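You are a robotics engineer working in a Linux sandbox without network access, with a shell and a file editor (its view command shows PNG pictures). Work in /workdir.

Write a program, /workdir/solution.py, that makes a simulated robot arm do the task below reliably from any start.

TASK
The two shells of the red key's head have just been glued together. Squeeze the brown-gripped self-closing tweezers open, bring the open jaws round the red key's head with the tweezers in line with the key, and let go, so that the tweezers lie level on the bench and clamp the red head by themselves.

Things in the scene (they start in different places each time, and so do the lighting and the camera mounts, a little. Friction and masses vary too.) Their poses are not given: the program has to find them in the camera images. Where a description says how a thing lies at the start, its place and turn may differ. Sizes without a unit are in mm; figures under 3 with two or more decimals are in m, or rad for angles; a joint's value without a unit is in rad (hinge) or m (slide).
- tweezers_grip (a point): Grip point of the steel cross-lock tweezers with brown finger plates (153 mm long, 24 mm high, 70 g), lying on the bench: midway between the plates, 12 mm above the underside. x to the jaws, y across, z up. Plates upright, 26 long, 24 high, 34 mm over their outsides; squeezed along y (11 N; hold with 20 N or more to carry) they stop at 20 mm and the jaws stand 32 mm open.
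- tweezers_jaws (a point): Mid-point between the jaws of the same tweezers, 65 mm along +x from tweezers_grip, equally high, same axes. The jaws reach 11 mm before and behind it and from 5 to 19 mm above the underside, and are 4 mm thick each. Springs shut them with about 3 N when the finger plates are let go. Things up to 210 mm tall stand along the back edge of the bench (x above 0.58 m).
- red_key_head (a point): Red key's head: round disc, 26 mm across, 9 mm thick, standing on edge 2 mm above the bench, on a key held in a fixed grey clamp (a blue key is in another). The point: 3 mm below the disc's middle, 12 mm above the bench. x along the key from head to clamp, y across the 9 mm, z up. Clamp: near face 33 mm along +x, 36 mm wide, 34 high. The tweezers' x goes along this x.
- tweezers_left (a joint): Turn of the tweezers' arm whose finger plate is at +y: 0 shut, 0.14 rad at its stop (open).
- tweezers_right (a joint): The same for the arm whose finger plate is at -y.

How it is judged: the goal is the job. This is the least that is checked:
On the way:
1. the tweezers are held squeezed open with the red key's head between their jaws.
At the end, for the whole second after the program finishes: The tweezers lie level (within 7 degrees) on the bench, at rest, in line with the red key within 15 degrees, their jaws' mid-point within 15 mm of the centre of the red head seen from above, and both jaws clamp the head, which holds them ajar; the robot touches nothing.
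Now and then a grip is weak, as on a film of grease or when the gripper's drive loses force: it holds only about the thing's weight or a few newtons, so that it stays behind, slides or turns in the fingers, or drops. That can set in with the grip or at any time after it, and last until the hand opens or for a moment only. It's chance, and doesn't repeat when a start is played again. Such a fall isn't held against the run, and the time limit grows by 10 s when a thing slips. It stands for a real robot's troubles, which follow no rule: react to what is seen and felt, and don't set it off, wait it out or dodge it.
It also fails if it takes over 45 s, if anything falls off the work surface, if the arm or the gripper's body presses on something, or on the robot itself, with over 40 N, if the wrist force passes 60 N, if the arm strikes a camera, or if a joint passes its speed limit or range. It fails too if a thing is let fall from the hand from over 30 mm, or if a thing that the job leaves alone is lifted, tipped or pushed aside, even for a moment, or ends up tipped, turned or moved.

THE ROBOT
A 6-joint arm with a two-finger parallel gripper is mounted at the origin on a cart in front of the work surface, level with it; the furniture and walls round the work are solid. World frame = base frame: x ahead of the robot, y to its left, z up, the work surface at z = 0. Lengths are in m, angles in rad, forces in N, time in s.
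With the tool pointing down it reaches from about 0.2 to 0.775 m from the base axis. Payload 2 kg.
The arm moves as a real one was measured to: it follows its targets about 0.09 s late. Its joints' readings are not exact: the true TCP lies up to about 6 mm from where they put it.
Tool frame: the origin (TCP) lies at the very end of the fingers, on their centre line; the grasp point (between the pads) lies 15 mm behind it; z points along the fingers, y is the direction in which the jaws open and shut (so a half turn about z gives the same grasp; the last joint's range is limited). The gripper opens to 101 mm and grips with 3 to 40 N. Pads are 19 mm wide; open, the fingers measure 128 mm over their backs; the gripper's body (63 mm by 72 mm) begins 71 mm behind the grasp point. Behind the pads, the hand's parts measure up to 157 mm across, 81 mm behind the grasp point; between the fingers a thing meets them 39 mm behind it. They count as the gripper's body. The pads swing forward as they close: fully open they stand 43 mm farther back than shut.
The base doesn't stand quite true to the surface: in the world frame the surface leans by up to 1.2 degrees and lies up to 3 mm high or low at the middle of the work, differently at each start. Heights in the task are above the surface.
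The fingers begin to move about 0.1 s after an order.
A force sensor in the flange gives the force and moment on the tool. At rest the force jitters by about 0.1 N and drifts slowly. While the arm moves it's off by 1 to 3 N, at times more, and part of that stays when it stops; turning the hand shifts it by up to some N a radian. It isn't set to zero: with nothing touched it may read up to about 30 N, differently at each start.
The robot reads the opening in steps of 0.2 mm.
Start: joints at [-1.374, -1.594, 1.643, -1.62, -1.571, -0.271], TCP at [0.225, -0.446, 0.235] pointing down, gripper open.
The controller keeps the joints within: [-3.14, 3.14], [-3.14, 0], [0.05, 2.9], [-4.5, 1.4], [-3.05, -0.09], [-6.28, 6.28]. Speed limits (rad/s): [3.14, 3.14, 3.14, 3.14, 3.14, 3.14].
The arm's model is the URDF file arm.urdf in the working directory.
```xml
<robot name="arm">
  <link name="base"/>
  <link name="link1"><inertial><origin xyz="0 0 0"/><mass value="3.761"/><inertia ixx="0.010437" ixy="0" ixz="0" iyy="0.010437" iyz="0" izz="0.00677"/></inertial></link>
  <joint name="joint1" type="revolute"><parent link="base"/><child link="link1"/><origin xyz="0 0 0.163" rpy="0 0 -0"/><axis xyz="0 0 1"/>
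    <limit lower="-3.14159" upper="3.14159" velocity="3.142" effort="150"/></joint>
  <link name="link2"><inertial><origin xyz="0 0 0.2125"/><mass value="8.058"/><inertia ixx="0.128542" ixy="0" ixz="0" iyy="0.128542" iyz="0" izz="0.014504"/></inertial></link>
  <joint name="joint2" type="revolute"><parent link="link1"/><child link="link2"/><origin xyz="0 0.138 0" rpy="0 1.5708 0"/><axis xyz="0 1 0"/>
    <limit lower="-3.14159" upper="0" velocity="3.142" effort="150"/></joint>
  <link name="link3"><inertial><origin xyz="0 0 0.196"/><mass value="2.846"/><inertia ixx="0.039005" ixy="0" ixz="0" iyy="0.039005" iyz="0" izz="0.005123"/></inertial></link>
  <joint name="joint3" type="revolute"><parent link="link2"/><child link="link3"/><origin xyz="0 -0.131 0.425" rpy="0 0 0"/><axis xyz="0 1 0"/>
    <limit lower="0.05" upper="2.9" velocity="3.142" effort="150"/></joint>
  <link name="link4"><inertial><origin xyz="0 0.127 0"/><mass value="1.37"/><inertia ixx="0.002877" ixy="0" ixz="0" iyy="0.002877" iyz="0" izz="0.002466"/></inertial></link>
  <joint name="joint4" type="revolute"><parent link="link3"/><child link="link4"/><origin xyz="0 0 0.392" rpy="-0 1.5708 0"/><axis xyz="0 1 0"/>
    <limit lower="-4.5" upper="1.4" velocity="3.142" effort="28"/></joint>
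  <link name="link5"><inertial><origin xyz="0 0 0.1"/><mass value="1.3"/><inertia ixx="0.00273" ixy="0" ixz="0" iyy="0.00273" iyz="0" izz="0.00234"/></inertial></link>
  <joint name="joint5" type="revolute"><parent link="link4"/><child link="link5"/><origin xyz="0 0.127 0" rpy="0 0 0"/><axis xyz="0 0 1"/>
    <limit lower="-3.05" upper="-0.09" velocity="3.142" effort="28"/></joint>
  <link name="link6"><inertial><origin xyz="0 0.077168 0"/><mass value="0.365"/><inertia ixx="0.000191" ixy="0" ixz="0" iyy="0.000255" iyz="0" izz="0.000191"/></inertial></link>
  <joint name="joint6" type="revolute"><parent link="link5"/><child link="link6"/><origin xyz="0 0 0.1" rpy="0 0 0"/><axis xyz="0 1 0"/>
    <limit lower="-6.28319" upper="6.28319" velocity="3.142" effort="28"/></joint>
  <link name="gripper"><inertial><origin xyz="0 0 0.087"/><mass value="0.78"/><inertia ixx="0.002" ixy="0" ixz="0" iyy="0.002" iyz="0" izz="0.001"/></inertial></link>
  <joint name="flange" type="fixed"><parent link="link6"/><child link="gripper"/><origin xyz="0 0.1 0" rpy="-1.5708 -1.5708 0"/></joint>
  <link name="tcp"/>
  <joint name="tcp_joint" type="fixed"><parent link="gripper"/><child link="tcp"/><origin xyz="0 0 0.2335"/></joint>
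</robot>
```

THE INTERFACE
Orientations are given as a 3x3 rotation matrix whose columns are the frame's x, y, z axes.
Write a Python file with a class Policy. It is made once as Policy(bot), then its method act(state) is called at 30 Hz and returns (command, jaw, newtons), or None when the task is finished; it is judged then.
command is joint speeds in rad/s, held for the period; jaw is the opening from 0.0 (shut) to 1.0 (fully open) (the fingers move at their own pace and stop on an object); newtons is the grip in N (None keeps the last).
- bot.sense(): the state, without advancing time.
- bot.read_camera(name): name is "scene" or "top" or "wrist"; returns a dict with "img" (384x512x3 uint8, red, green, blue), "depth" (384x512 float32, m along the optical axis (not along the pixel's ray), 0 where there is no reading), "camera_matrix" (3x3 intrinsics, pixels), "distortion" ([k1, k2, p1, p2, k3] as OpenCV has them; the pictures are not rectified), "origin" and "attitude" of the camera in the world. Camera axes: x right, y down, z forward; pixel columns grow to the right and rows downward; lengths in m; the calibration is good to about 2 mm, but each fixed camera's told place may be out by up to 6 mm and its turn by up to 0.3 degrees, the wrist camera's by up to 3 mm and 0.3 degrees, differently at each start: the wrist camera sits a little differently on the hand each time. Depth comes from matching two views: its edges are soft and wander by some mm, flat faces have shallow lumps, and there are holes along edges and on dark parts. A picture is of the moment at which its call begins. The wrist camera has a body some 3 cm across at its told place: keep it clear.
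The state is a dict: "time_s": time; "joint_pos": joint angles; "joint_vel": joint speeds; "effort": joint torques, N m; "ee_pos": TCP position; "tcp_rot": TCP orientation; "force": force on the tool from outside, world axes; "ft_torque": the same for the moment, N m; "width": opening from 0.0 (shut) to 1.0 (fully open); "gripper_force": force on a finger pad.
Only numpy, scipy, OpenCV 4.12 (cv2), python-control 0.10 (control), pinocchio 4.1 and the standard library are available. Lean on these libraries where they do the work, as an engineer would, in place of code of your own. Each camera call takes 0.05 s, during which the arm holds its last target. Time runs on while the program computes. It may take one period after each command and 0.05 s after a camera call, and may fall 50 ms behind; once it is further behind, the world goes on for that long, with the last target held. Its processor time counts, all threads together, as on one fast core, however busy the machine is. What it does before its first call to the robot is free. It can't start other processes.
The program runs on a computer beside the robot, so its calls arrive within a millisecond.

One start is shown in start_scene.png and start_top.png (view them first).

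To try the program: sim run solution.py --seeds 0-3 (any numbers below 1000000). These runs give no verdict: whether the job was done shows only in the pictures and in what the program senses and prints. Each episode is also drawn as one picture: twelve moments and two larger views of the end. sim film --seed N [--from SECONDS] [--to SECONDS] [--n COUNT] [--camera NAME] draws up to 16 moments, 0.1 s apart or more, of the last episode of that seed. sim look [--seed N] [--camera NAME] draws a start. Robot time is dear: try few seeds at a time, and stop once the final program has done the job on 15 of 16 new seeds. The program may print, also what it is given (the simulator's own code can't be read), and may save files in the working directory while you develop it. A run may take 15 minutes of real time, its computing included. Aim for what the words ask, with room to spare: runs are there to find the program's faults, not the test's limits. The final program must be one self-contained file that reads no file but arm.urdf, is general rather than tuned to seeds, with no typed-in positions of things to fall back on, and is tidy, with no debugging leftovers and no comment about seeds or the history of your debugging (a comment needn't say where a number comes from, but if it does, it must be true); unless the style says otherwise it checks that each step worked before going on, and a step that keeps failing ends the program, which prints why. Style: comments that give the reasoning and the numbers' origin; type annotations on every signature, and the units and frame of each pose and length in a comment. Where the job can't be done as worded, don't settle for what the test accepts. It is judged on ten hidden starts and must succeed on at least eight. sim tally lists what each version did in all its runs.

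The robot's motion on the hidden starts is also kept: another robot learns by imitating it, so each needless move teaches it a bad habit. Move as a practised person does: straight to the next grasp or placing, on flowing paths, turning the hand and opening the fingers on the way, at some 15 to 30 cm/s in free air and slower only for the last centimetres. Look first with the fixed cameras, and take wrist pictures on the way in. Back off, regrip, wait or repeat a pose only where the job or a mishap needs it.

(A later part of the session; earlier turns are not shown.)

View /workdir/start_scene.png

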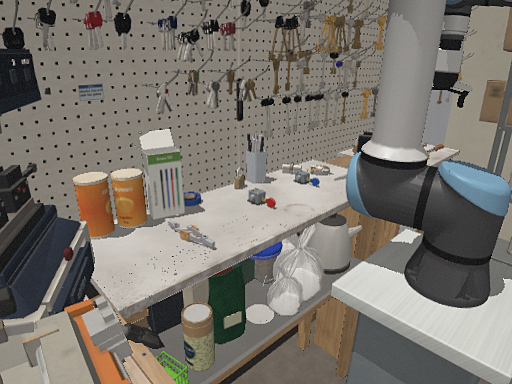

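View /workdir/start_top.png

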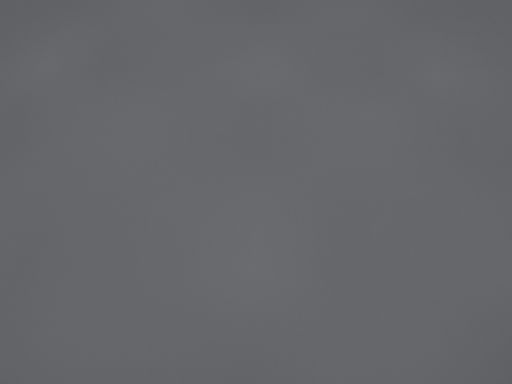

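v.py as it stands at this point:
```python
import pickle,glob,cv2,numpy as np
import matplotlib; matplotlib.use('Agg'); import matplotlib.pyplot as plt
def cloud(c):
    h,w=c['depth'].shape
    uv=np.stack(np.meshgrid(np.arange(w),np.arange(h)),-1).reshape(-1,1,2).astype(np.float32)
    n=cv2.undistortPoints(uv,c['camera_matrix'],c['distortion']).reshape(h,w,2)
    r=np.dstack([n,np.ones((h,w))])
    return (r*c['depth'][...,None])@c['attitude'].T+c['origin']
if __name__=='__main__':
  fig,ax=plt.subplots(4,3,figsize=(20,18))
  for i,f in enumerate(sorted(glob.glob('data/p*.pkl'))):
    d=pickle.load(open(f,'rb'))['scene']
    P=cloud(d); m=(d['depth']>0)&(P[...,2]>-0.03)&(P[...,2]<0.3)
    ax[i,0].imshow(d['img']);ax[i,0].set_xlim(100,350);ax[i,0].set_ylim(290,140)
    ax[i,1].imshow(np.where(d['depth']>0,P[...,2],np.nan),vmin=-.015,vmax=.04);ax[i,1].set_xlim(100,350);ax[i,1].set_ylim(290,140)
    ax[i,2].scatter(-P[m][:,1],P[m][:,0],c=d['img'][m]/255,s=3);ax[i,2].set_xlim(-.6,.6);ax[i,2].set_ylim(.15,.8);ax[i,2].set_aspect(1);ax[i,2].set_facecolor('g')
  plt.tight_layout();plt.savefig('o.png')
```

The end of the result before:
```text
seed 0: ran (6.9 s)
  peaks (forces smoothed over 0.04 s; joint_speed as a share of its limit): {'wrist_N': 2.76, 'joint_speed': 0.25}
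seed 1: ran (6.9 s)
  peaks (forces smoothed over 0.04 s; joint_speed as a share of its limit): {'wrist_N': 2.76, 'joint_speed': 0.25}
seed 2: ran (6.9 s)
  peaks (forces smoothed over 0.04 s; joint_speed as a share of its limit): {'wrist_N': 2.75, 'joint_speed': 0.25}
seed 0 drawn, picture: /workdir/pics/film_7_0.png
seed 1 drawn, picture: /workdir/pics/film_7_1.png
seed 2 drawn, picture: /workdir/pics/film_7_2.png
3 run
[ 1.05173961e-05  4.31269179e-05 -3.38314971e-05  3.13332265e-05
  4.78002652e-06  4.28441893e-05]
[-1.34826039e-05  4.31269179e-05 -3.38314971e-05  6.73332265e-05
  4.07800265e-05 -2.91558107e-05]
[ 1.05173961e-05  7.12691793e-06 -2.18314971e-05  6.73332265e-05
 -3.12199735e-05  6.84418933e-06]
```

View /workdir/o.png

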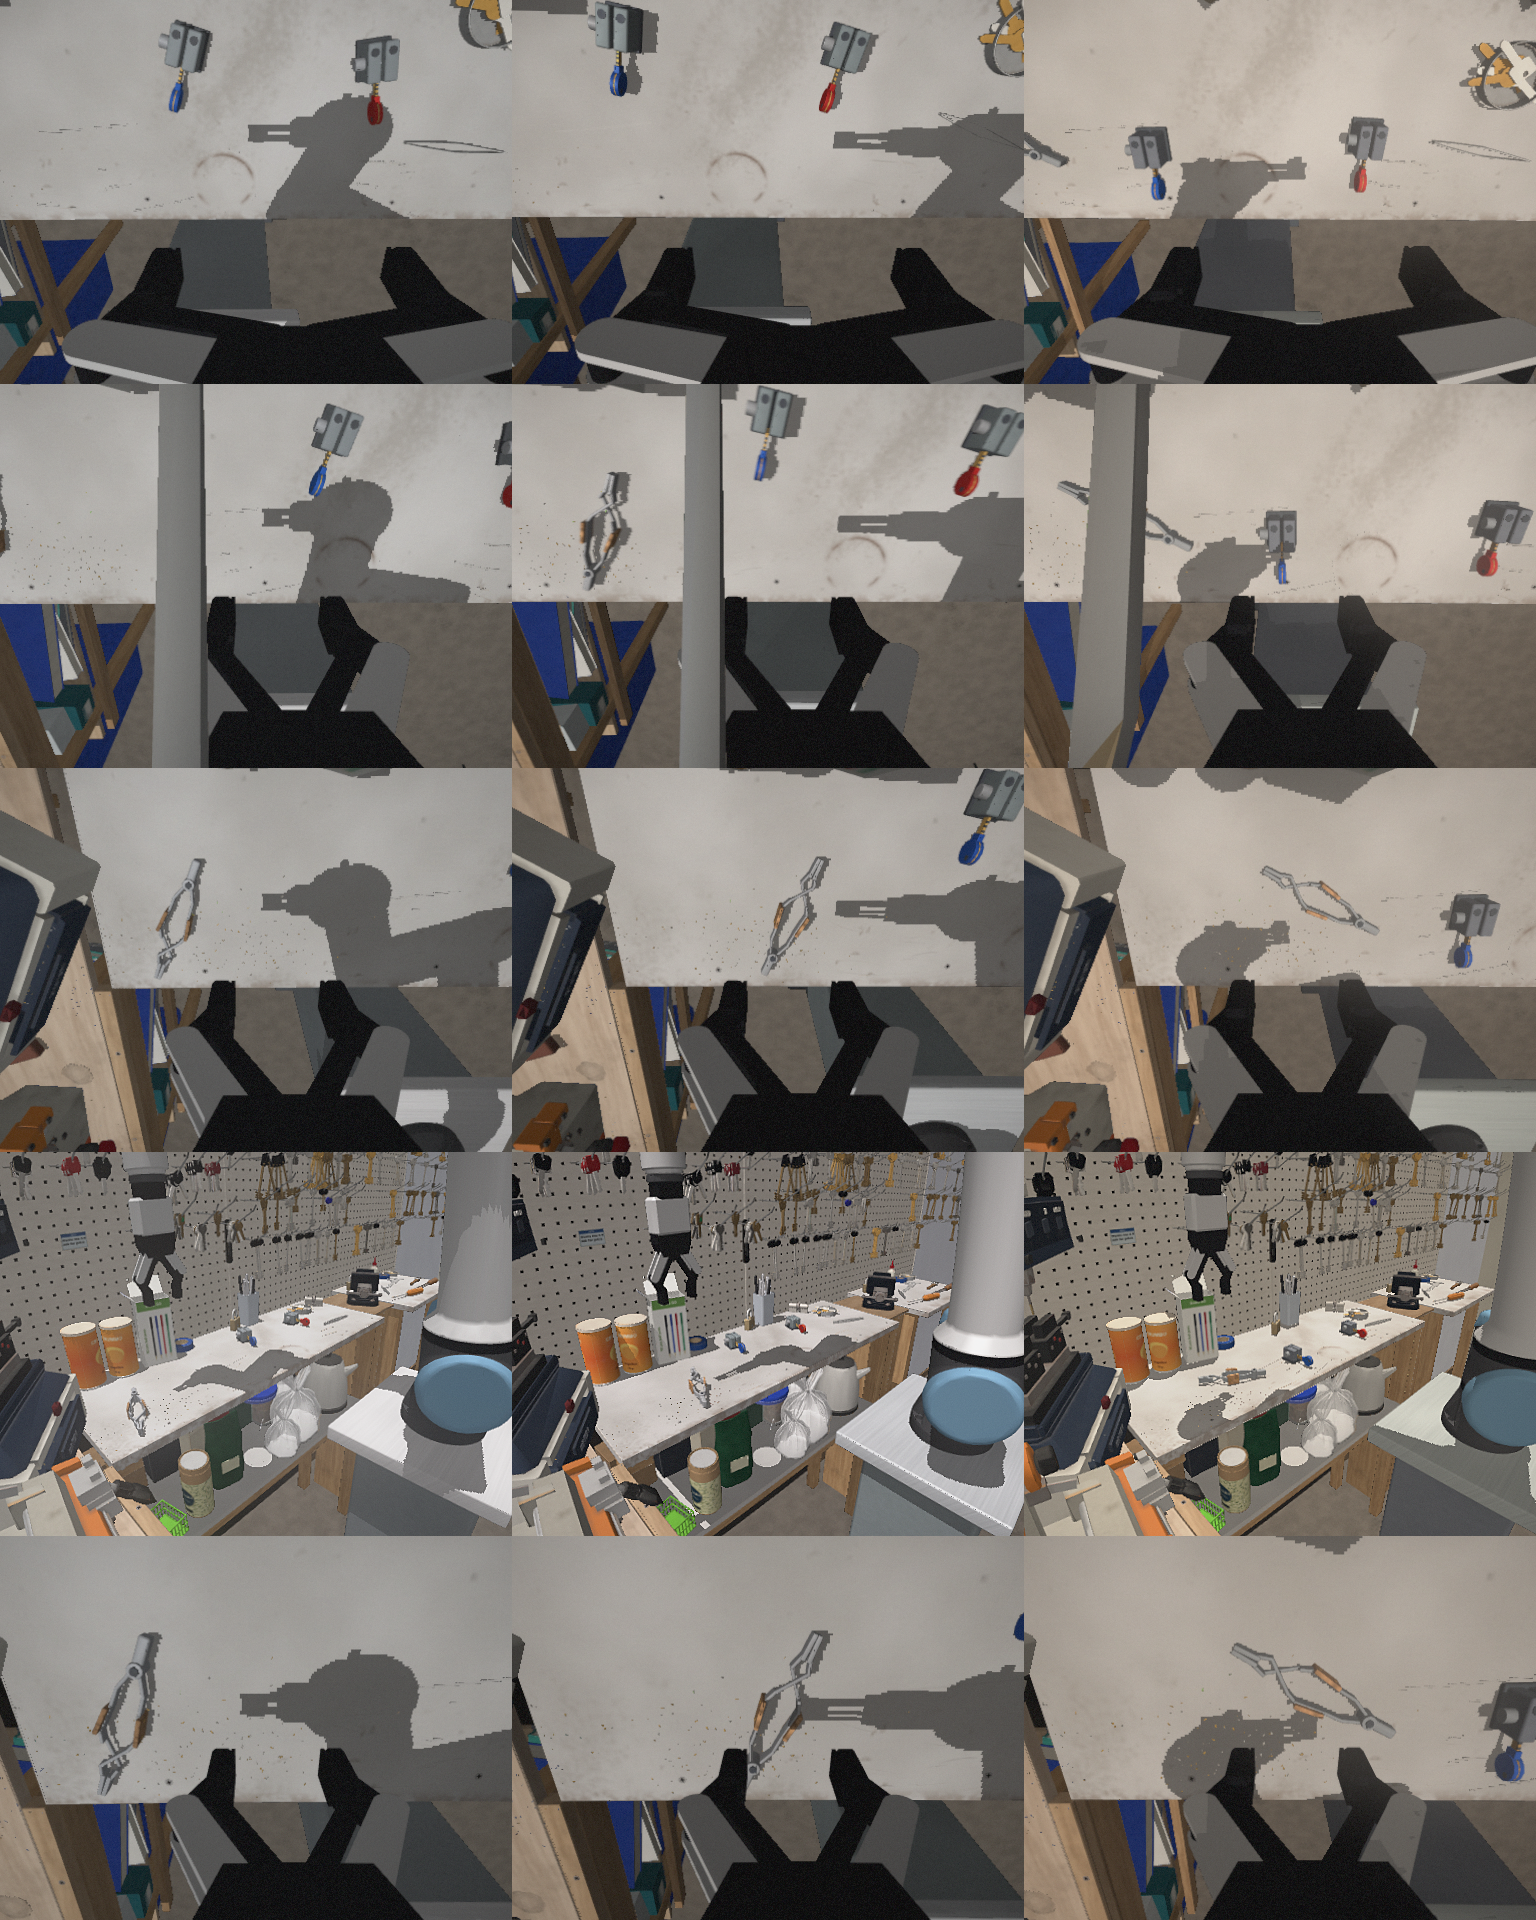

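```bash
cd /workdir; python3 - <<'E'
import pickle,glob,cv2,numpy as np
from v import *
fig,ax=plt.subplots(3,3,figsize=(20,16))
for i,f in enumerate(sorted(glob.glob('data/q*.pkl'))):
    p,l=pickle.load(open(f,'rb'))
    c=p[2];P=cloud(c);print(c['origin'],c['st']['ee_pos'])
    u=[180,190,90][i]
    for r in (10,100,200,300,370): print(c['depth'][r,u],P[r,u])
    ax[i,0].imshow(c['depth'],vmax=.5)
    c=p[-1];P=cloud(c)
    ax[i,1].imshow(np.where(c['depth']>0,P[...,2],np.nan),vmin=-.01,vmax=.03)
    ax[i,2].imshow(c['img'])
    for a in ax[i,1:]: a.set_xlim([(20,220),(190,390),(190,390)][i]);a.set_ylim(270,80)
plt.tight_layout();plt.savefig('o.png')
E
```

View /workdir/o.png

View /workdir/pics/film_7_0.png

```text
[0.55777957 0.0683452  0.37284759] [0.46024707 0.05456    0.20002799]
0.0 [0.55777957 0.0683452  0.37284759]
0.0 [0.55777957 0.0683452  0.37284759]
0.0 [0.55777957 0.0683452  0.37284759]
0.0 [0.55777957 0.0683452  0.37284759]
0.0 [0.55777957 0.0683452  0.37284759]
[0.55777334 0.06832442 0.37285185] [0.4602427  0.05456077 0.20003211]
0.0 [0.55777334 0.06832442 0.37285185]
0.0 [0.55777334 0.06832442 0.37285185]
0.0 [0.55777334 0.06832442 0.37285185]
0.0 [0.55777334 0.06832442 0.37285185]
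0.0 [0.55777334 0.06832442 0.37285185]
[0.55776386 0.06834126 0.37283398] [0.46021676 0.05453967 0.20002756]
0.0 [0.55776386 0.06834126 0.37283398]
0.0 [0.55776386 0.06834126 0.37283398]
0.0 [0.55776386 0.06834126 0.37283398]
0.050670277 [0.52060374 0.09420339 0.33434669]
0.050105993 [0.51113608 0.09382483 0.33943845]
```

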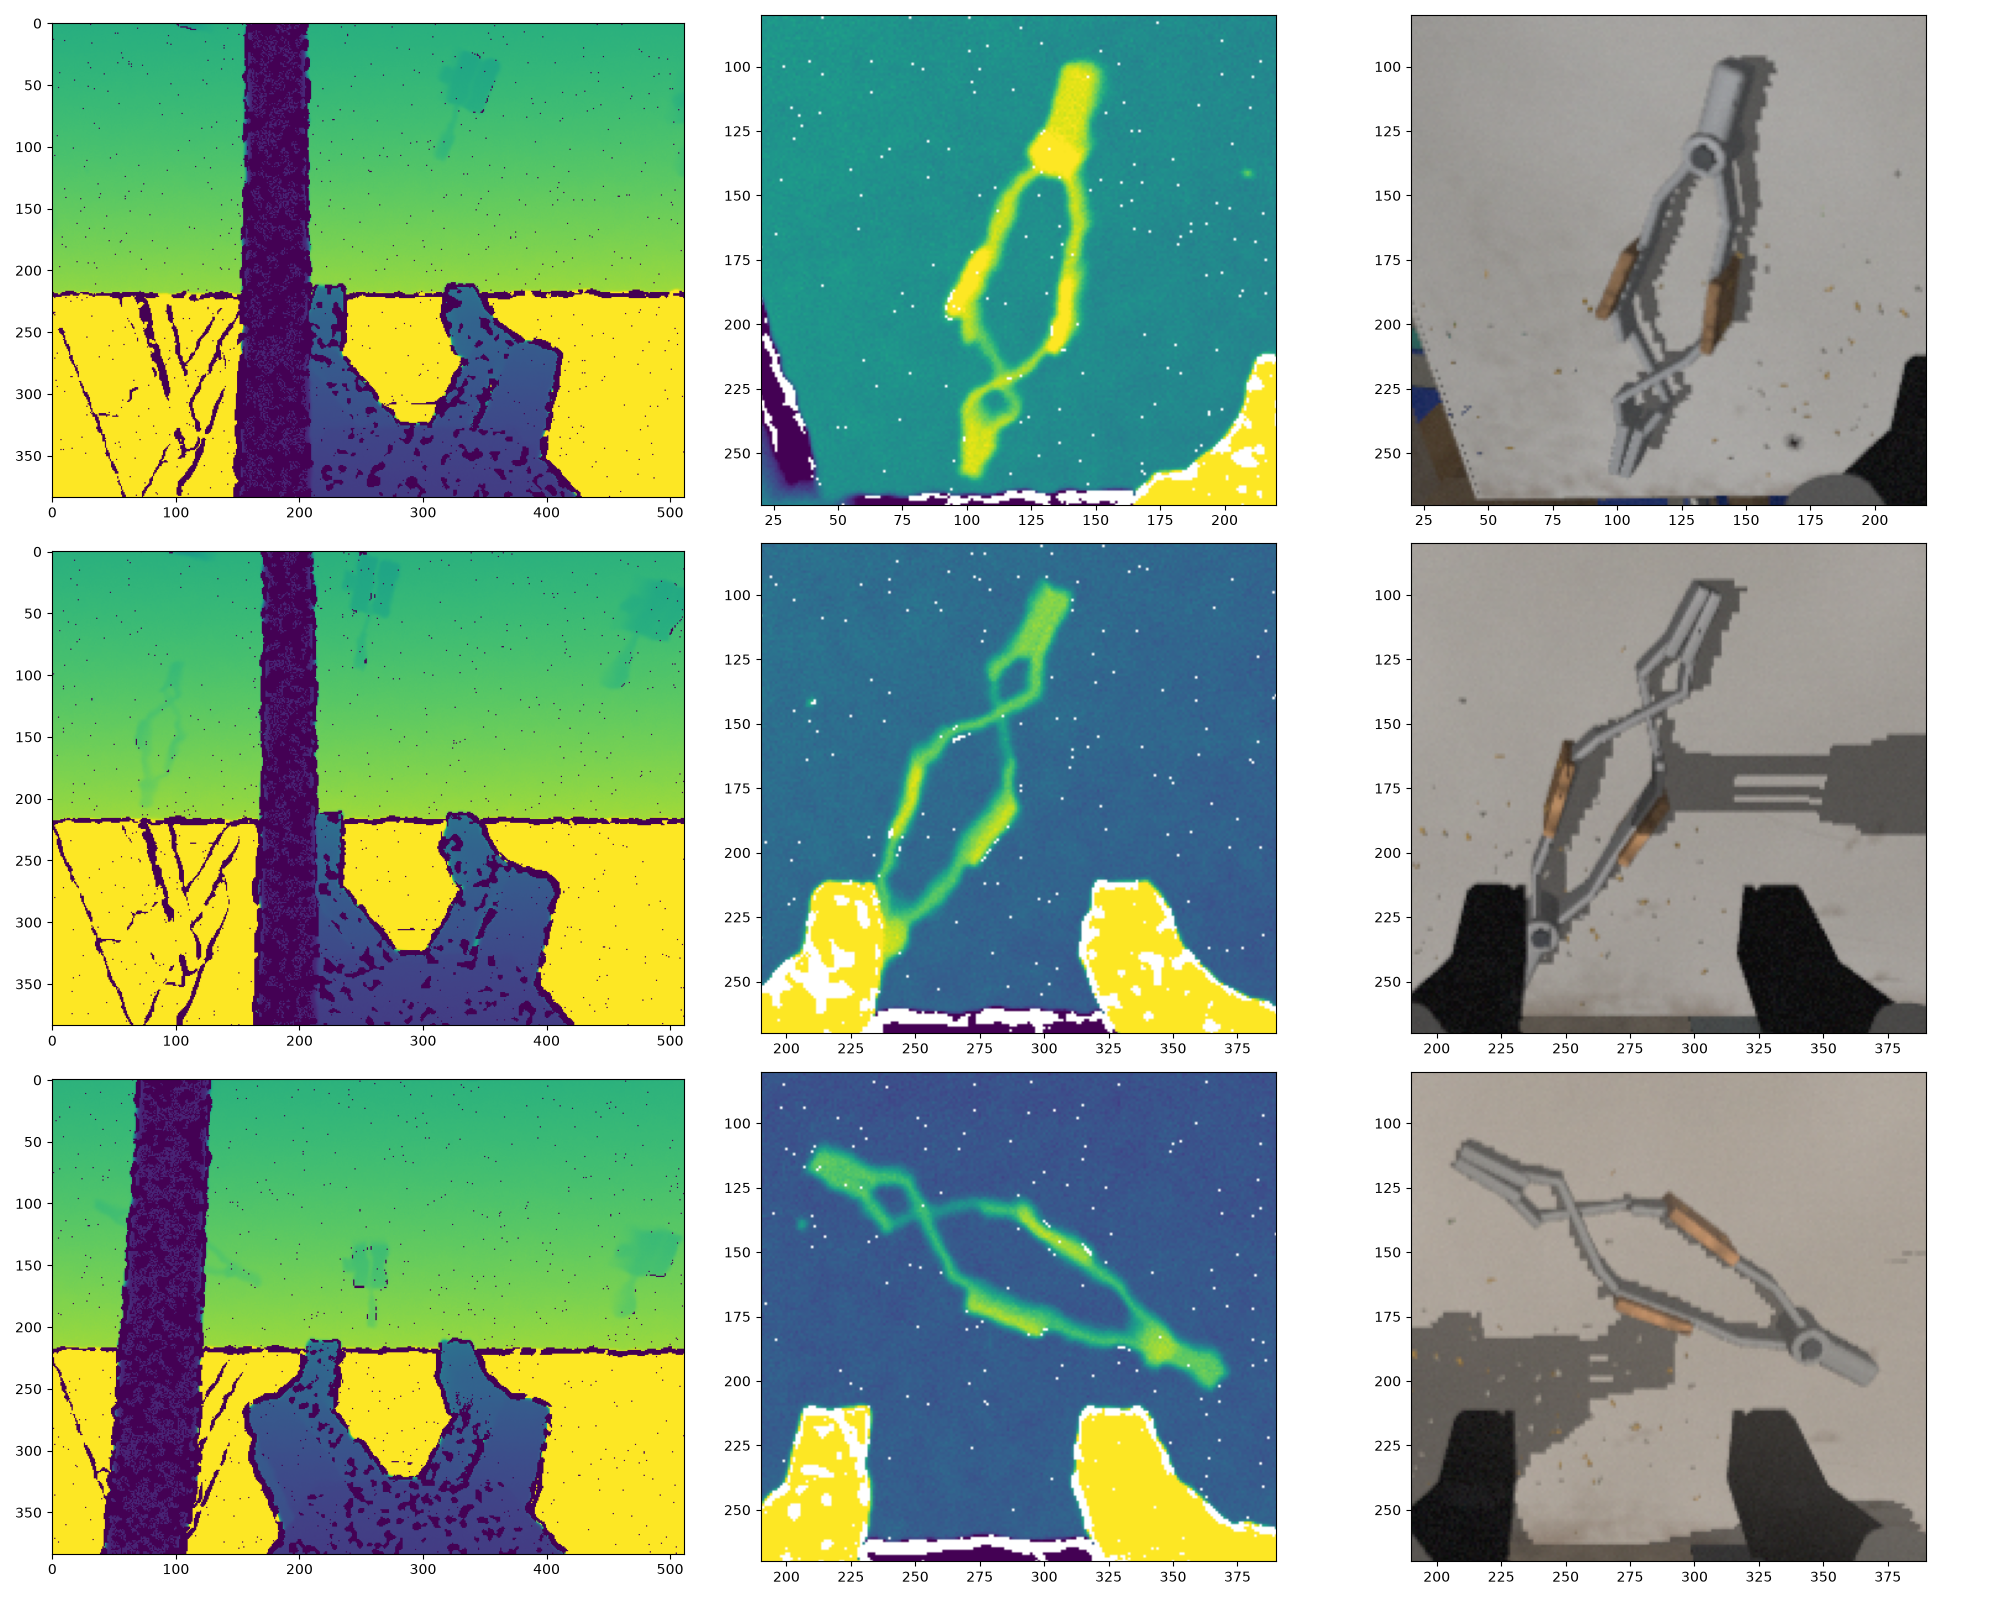

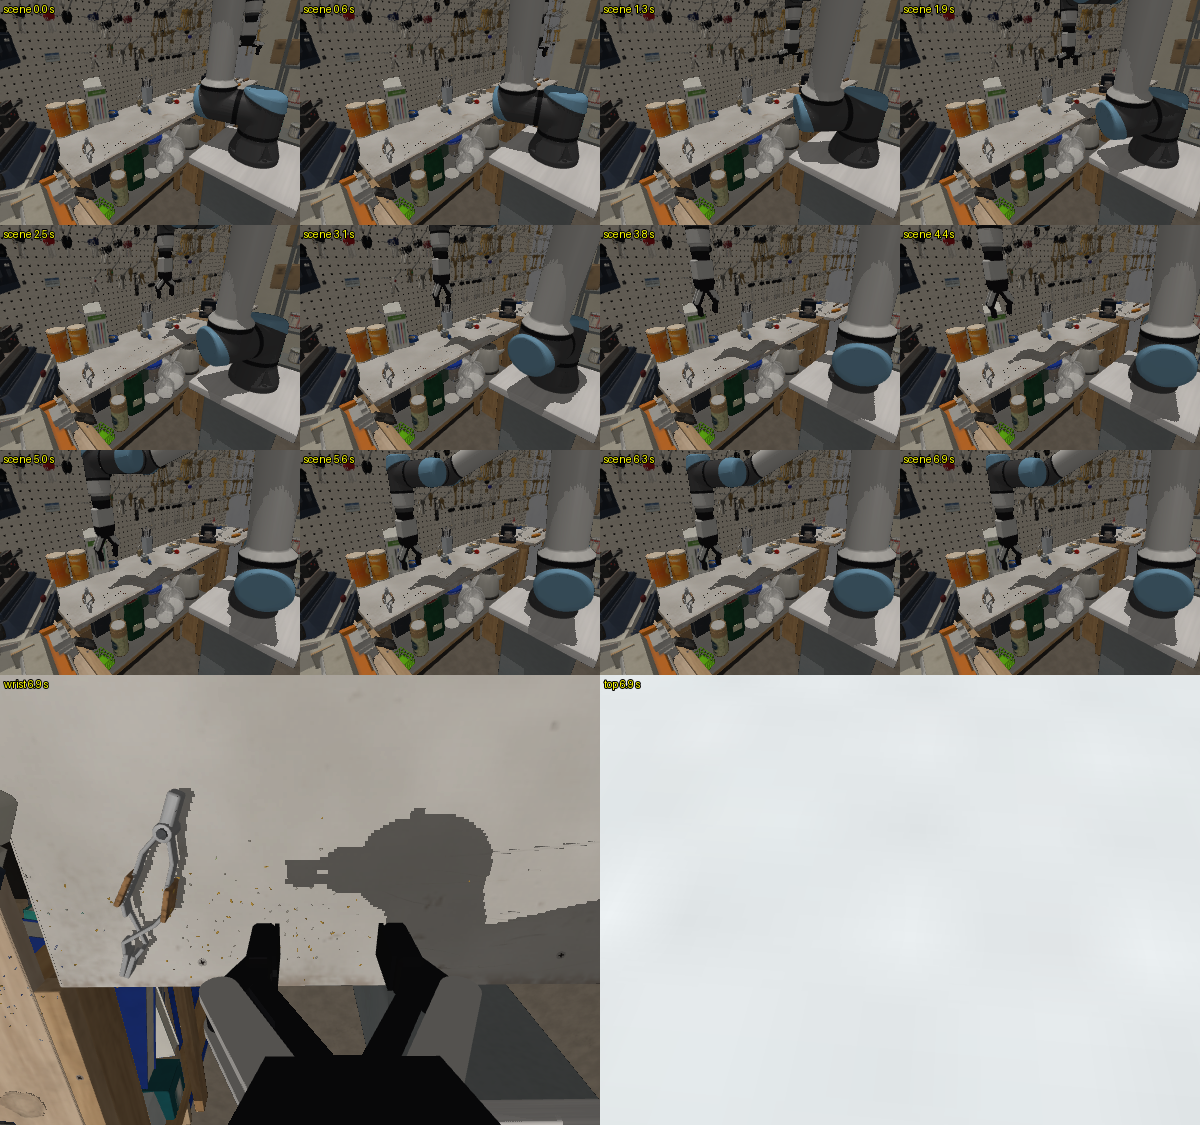

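```bash
cd /workdir; python3 - <<'E'
import pickle,glob,cv2,numpy as np
from v import *
fig,ax=plt.subplots(3,2,figsize=(20,20))
cs=[pickle.load(open(f,'rb'))['scene'] for f in sorted(glob.glob('data/p*.pkl'))]
c=cs[0];ax[0,0].imshow(cv2.resize(c['img'][:170,120:400],None,fx=4,fy=4,interpolation=cv2.INTER_CUBIC))
P=cloud(c);ax[0,1].imshow(np.where(c['depth']>0,P[...,0],np.nan)[:170,120:400],vmin=.5,vmax=.7)
for c in cs:
    P=cloud(c)[c['depth']>0]
    m=(P[:,0]>.3)&(P[:,0]<.72)&(abs(P[:,1])<.46)&(P[:,2]>.02)
    ax[1,0].plot(P[m,0],P[m,2],'.',ms=1)
    m=(P[:,0]>.3)&(P[:,0]<.65)&(abs(P[:,1])<.7)&(P[:,2]>.02)
    ax[1,1].scatter(-P[m,1],P[m,2],c=P[m,0],s=2,vmin=.5,vmax=.66,cmap='jet')
    m=(P[:,0]>.2)&(P[:,0]<.72)&(abs(P[:,1])<.7)&(P[:,2]>.06)&(P[:,2]<.25)
    ax[2,0].scatter(-P[m,1],P[m,0],c=P[m,2],s=2,vmin=.05,vmax=.25,cmap='jet')
    m=(P[:,0]>.2)&(P[:,0]<.72)&(abs(P[:,1])<.7)&(P[:,2]>.25)
    ax[2,1].scatter(-P[m,1],P[m,0],c=P[m,2],s=2,vmin=.25,vmax=.55,cmap='jet')
for a in ax[1:].ravel(): a.grid()
plt.tight_layout();plt.savefig('o.png')
E
```

View /workdir/o.png

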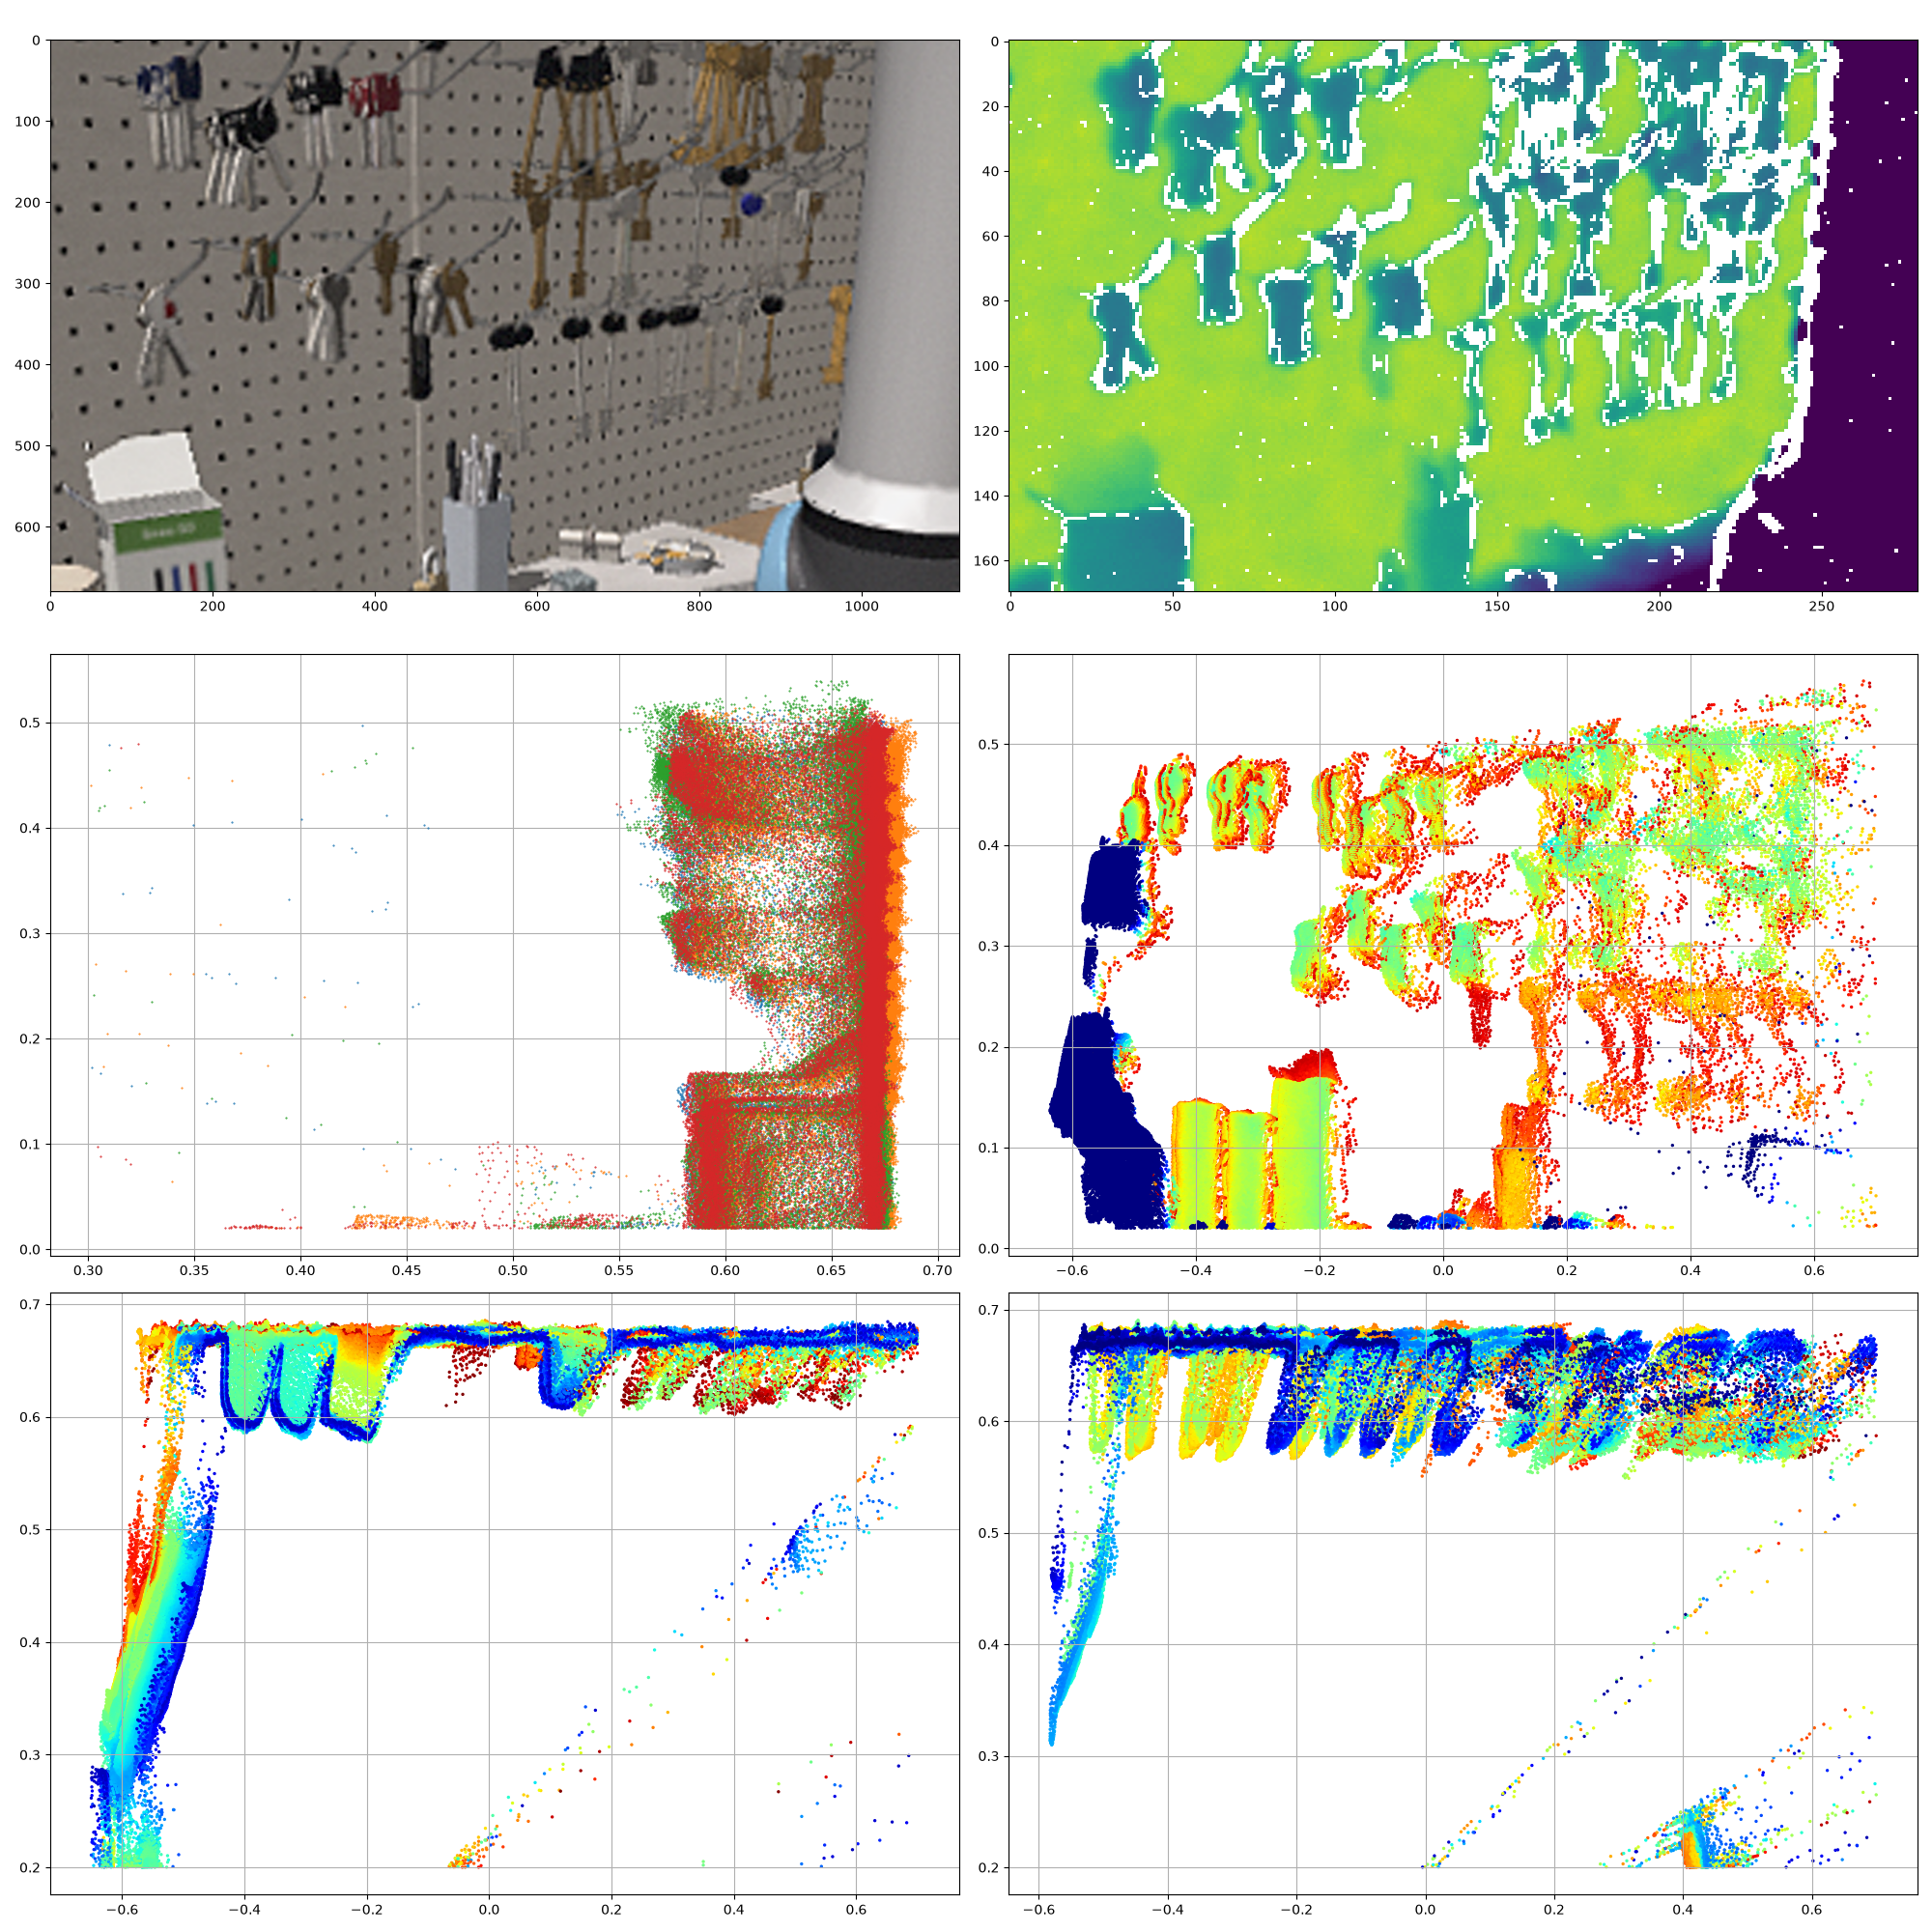

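```bash
cd /workdir; python3 - <<'E'
import pickle,glob,cv2,numpy as np
from v import *
fig,ax=plt.subplots(4,2,figsize=(20,18))
for i,f in enumerate(sorted(glob.glob('data/q*.pkl'))):
    p,l=pickle.load(open(f,'rb'))
    c=p[-1];P=cloud(c)
    m=(c['depth']>0)&(abs(P[...,2])<.012)&(P[...,0]>.36)
    for _ in range(4):
        A=np.c_[P[m][:,:2],np.ones(m.sum())];k=np.linalg.lstsq(A,P[m][:,2],rcond=None)[0]
        H=P[...,2]-P[...,:2]@k[:2]-k[2]; m&=abs(H)<.003
    print(k,H[m].std())
    M=((H>.006)&(H<.03)&(c['depth']>0)&(P[...,0]>.35)).astype('uint8')
    hsv=cv2.cvtColor(c['img'],cv2.COLOR_RGB2HSV)
    br=(hsv[...,1]>90)&(hsv[...,0]>5)&(hsv[...,0]<20)&(M>0)&(P[...,1]<.44)
    g=np.median(P[br],0)[:2]
    s=(M>0)&(np.linalg.norm(P[...,:2]-g,axis=2)<.085)
    q=P[s][:,:2];w,V=np.linalg.eigh(np.cov(q.T));a=V[:,1]; a=a*np.sign(a@[[-1,0],[1,0],[0,1]][i]);R=np.array([a,[-a[1],a[0]]])
    q=(q-q.mean(0))@R.T*1000; b=(P[br][:,:2]-P[s][:,:2].mean(0))@R.T*1000; q[:,0]-=b[:,0].mean()
    print(np.percentile(hsv[br],[5,50,95],axis=0))
    ax[i,0].scatter(*q.T,c=H[s]*1000,vmin=5,vmax=26,cmap='jet');ax[i,1].scatter(*q.T,c=c['img'][s]/255)
    for a in ax[i]:a.set_aspect(1);a.grid();a.set_xticks(range(-80,81,10))
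t=np.array([s['time_s'] for s,q in l]);X=np.array([s['ee_pos'] for s,q in l])
ax[3,0].plot(t[1:],np.linalg.norm(np.diff(X,axis=0),axis=1)/np.diff(t),'.-');ax[3,0].plot(t,[s['width'] for s,q in l]);ax[3,0].grid()
ax[3,1].plot(t,np.array([s['force'] for s,q in l])-l[0][0]['force']);ax[3,1].grid()
plt.tight_layout();plt.savefig('o.png')
E
```

View /workdir/o.png

```text
[0.00653755 0.01549254 0.00077033] 0.000737446219318657
[[ 13.  93.  62.]
 [ 14. 104. 107.]
 [ 16. 112. 135.]]
[ 0.01168906  0.01138066 -0.00465452] 0.0007632101926552484
[[ 13.   97.5  63.5]
 [ 14.  115.  115. ]
 [ 16.  122.5 177.5]]
[-0.01033903  0.00041845  0.00563639] 0.0007700480997114602
[[ 13.   93.8 116. ]
 [ 14.  109.  161. ]
 [ 16.  117.  188. ]]
```

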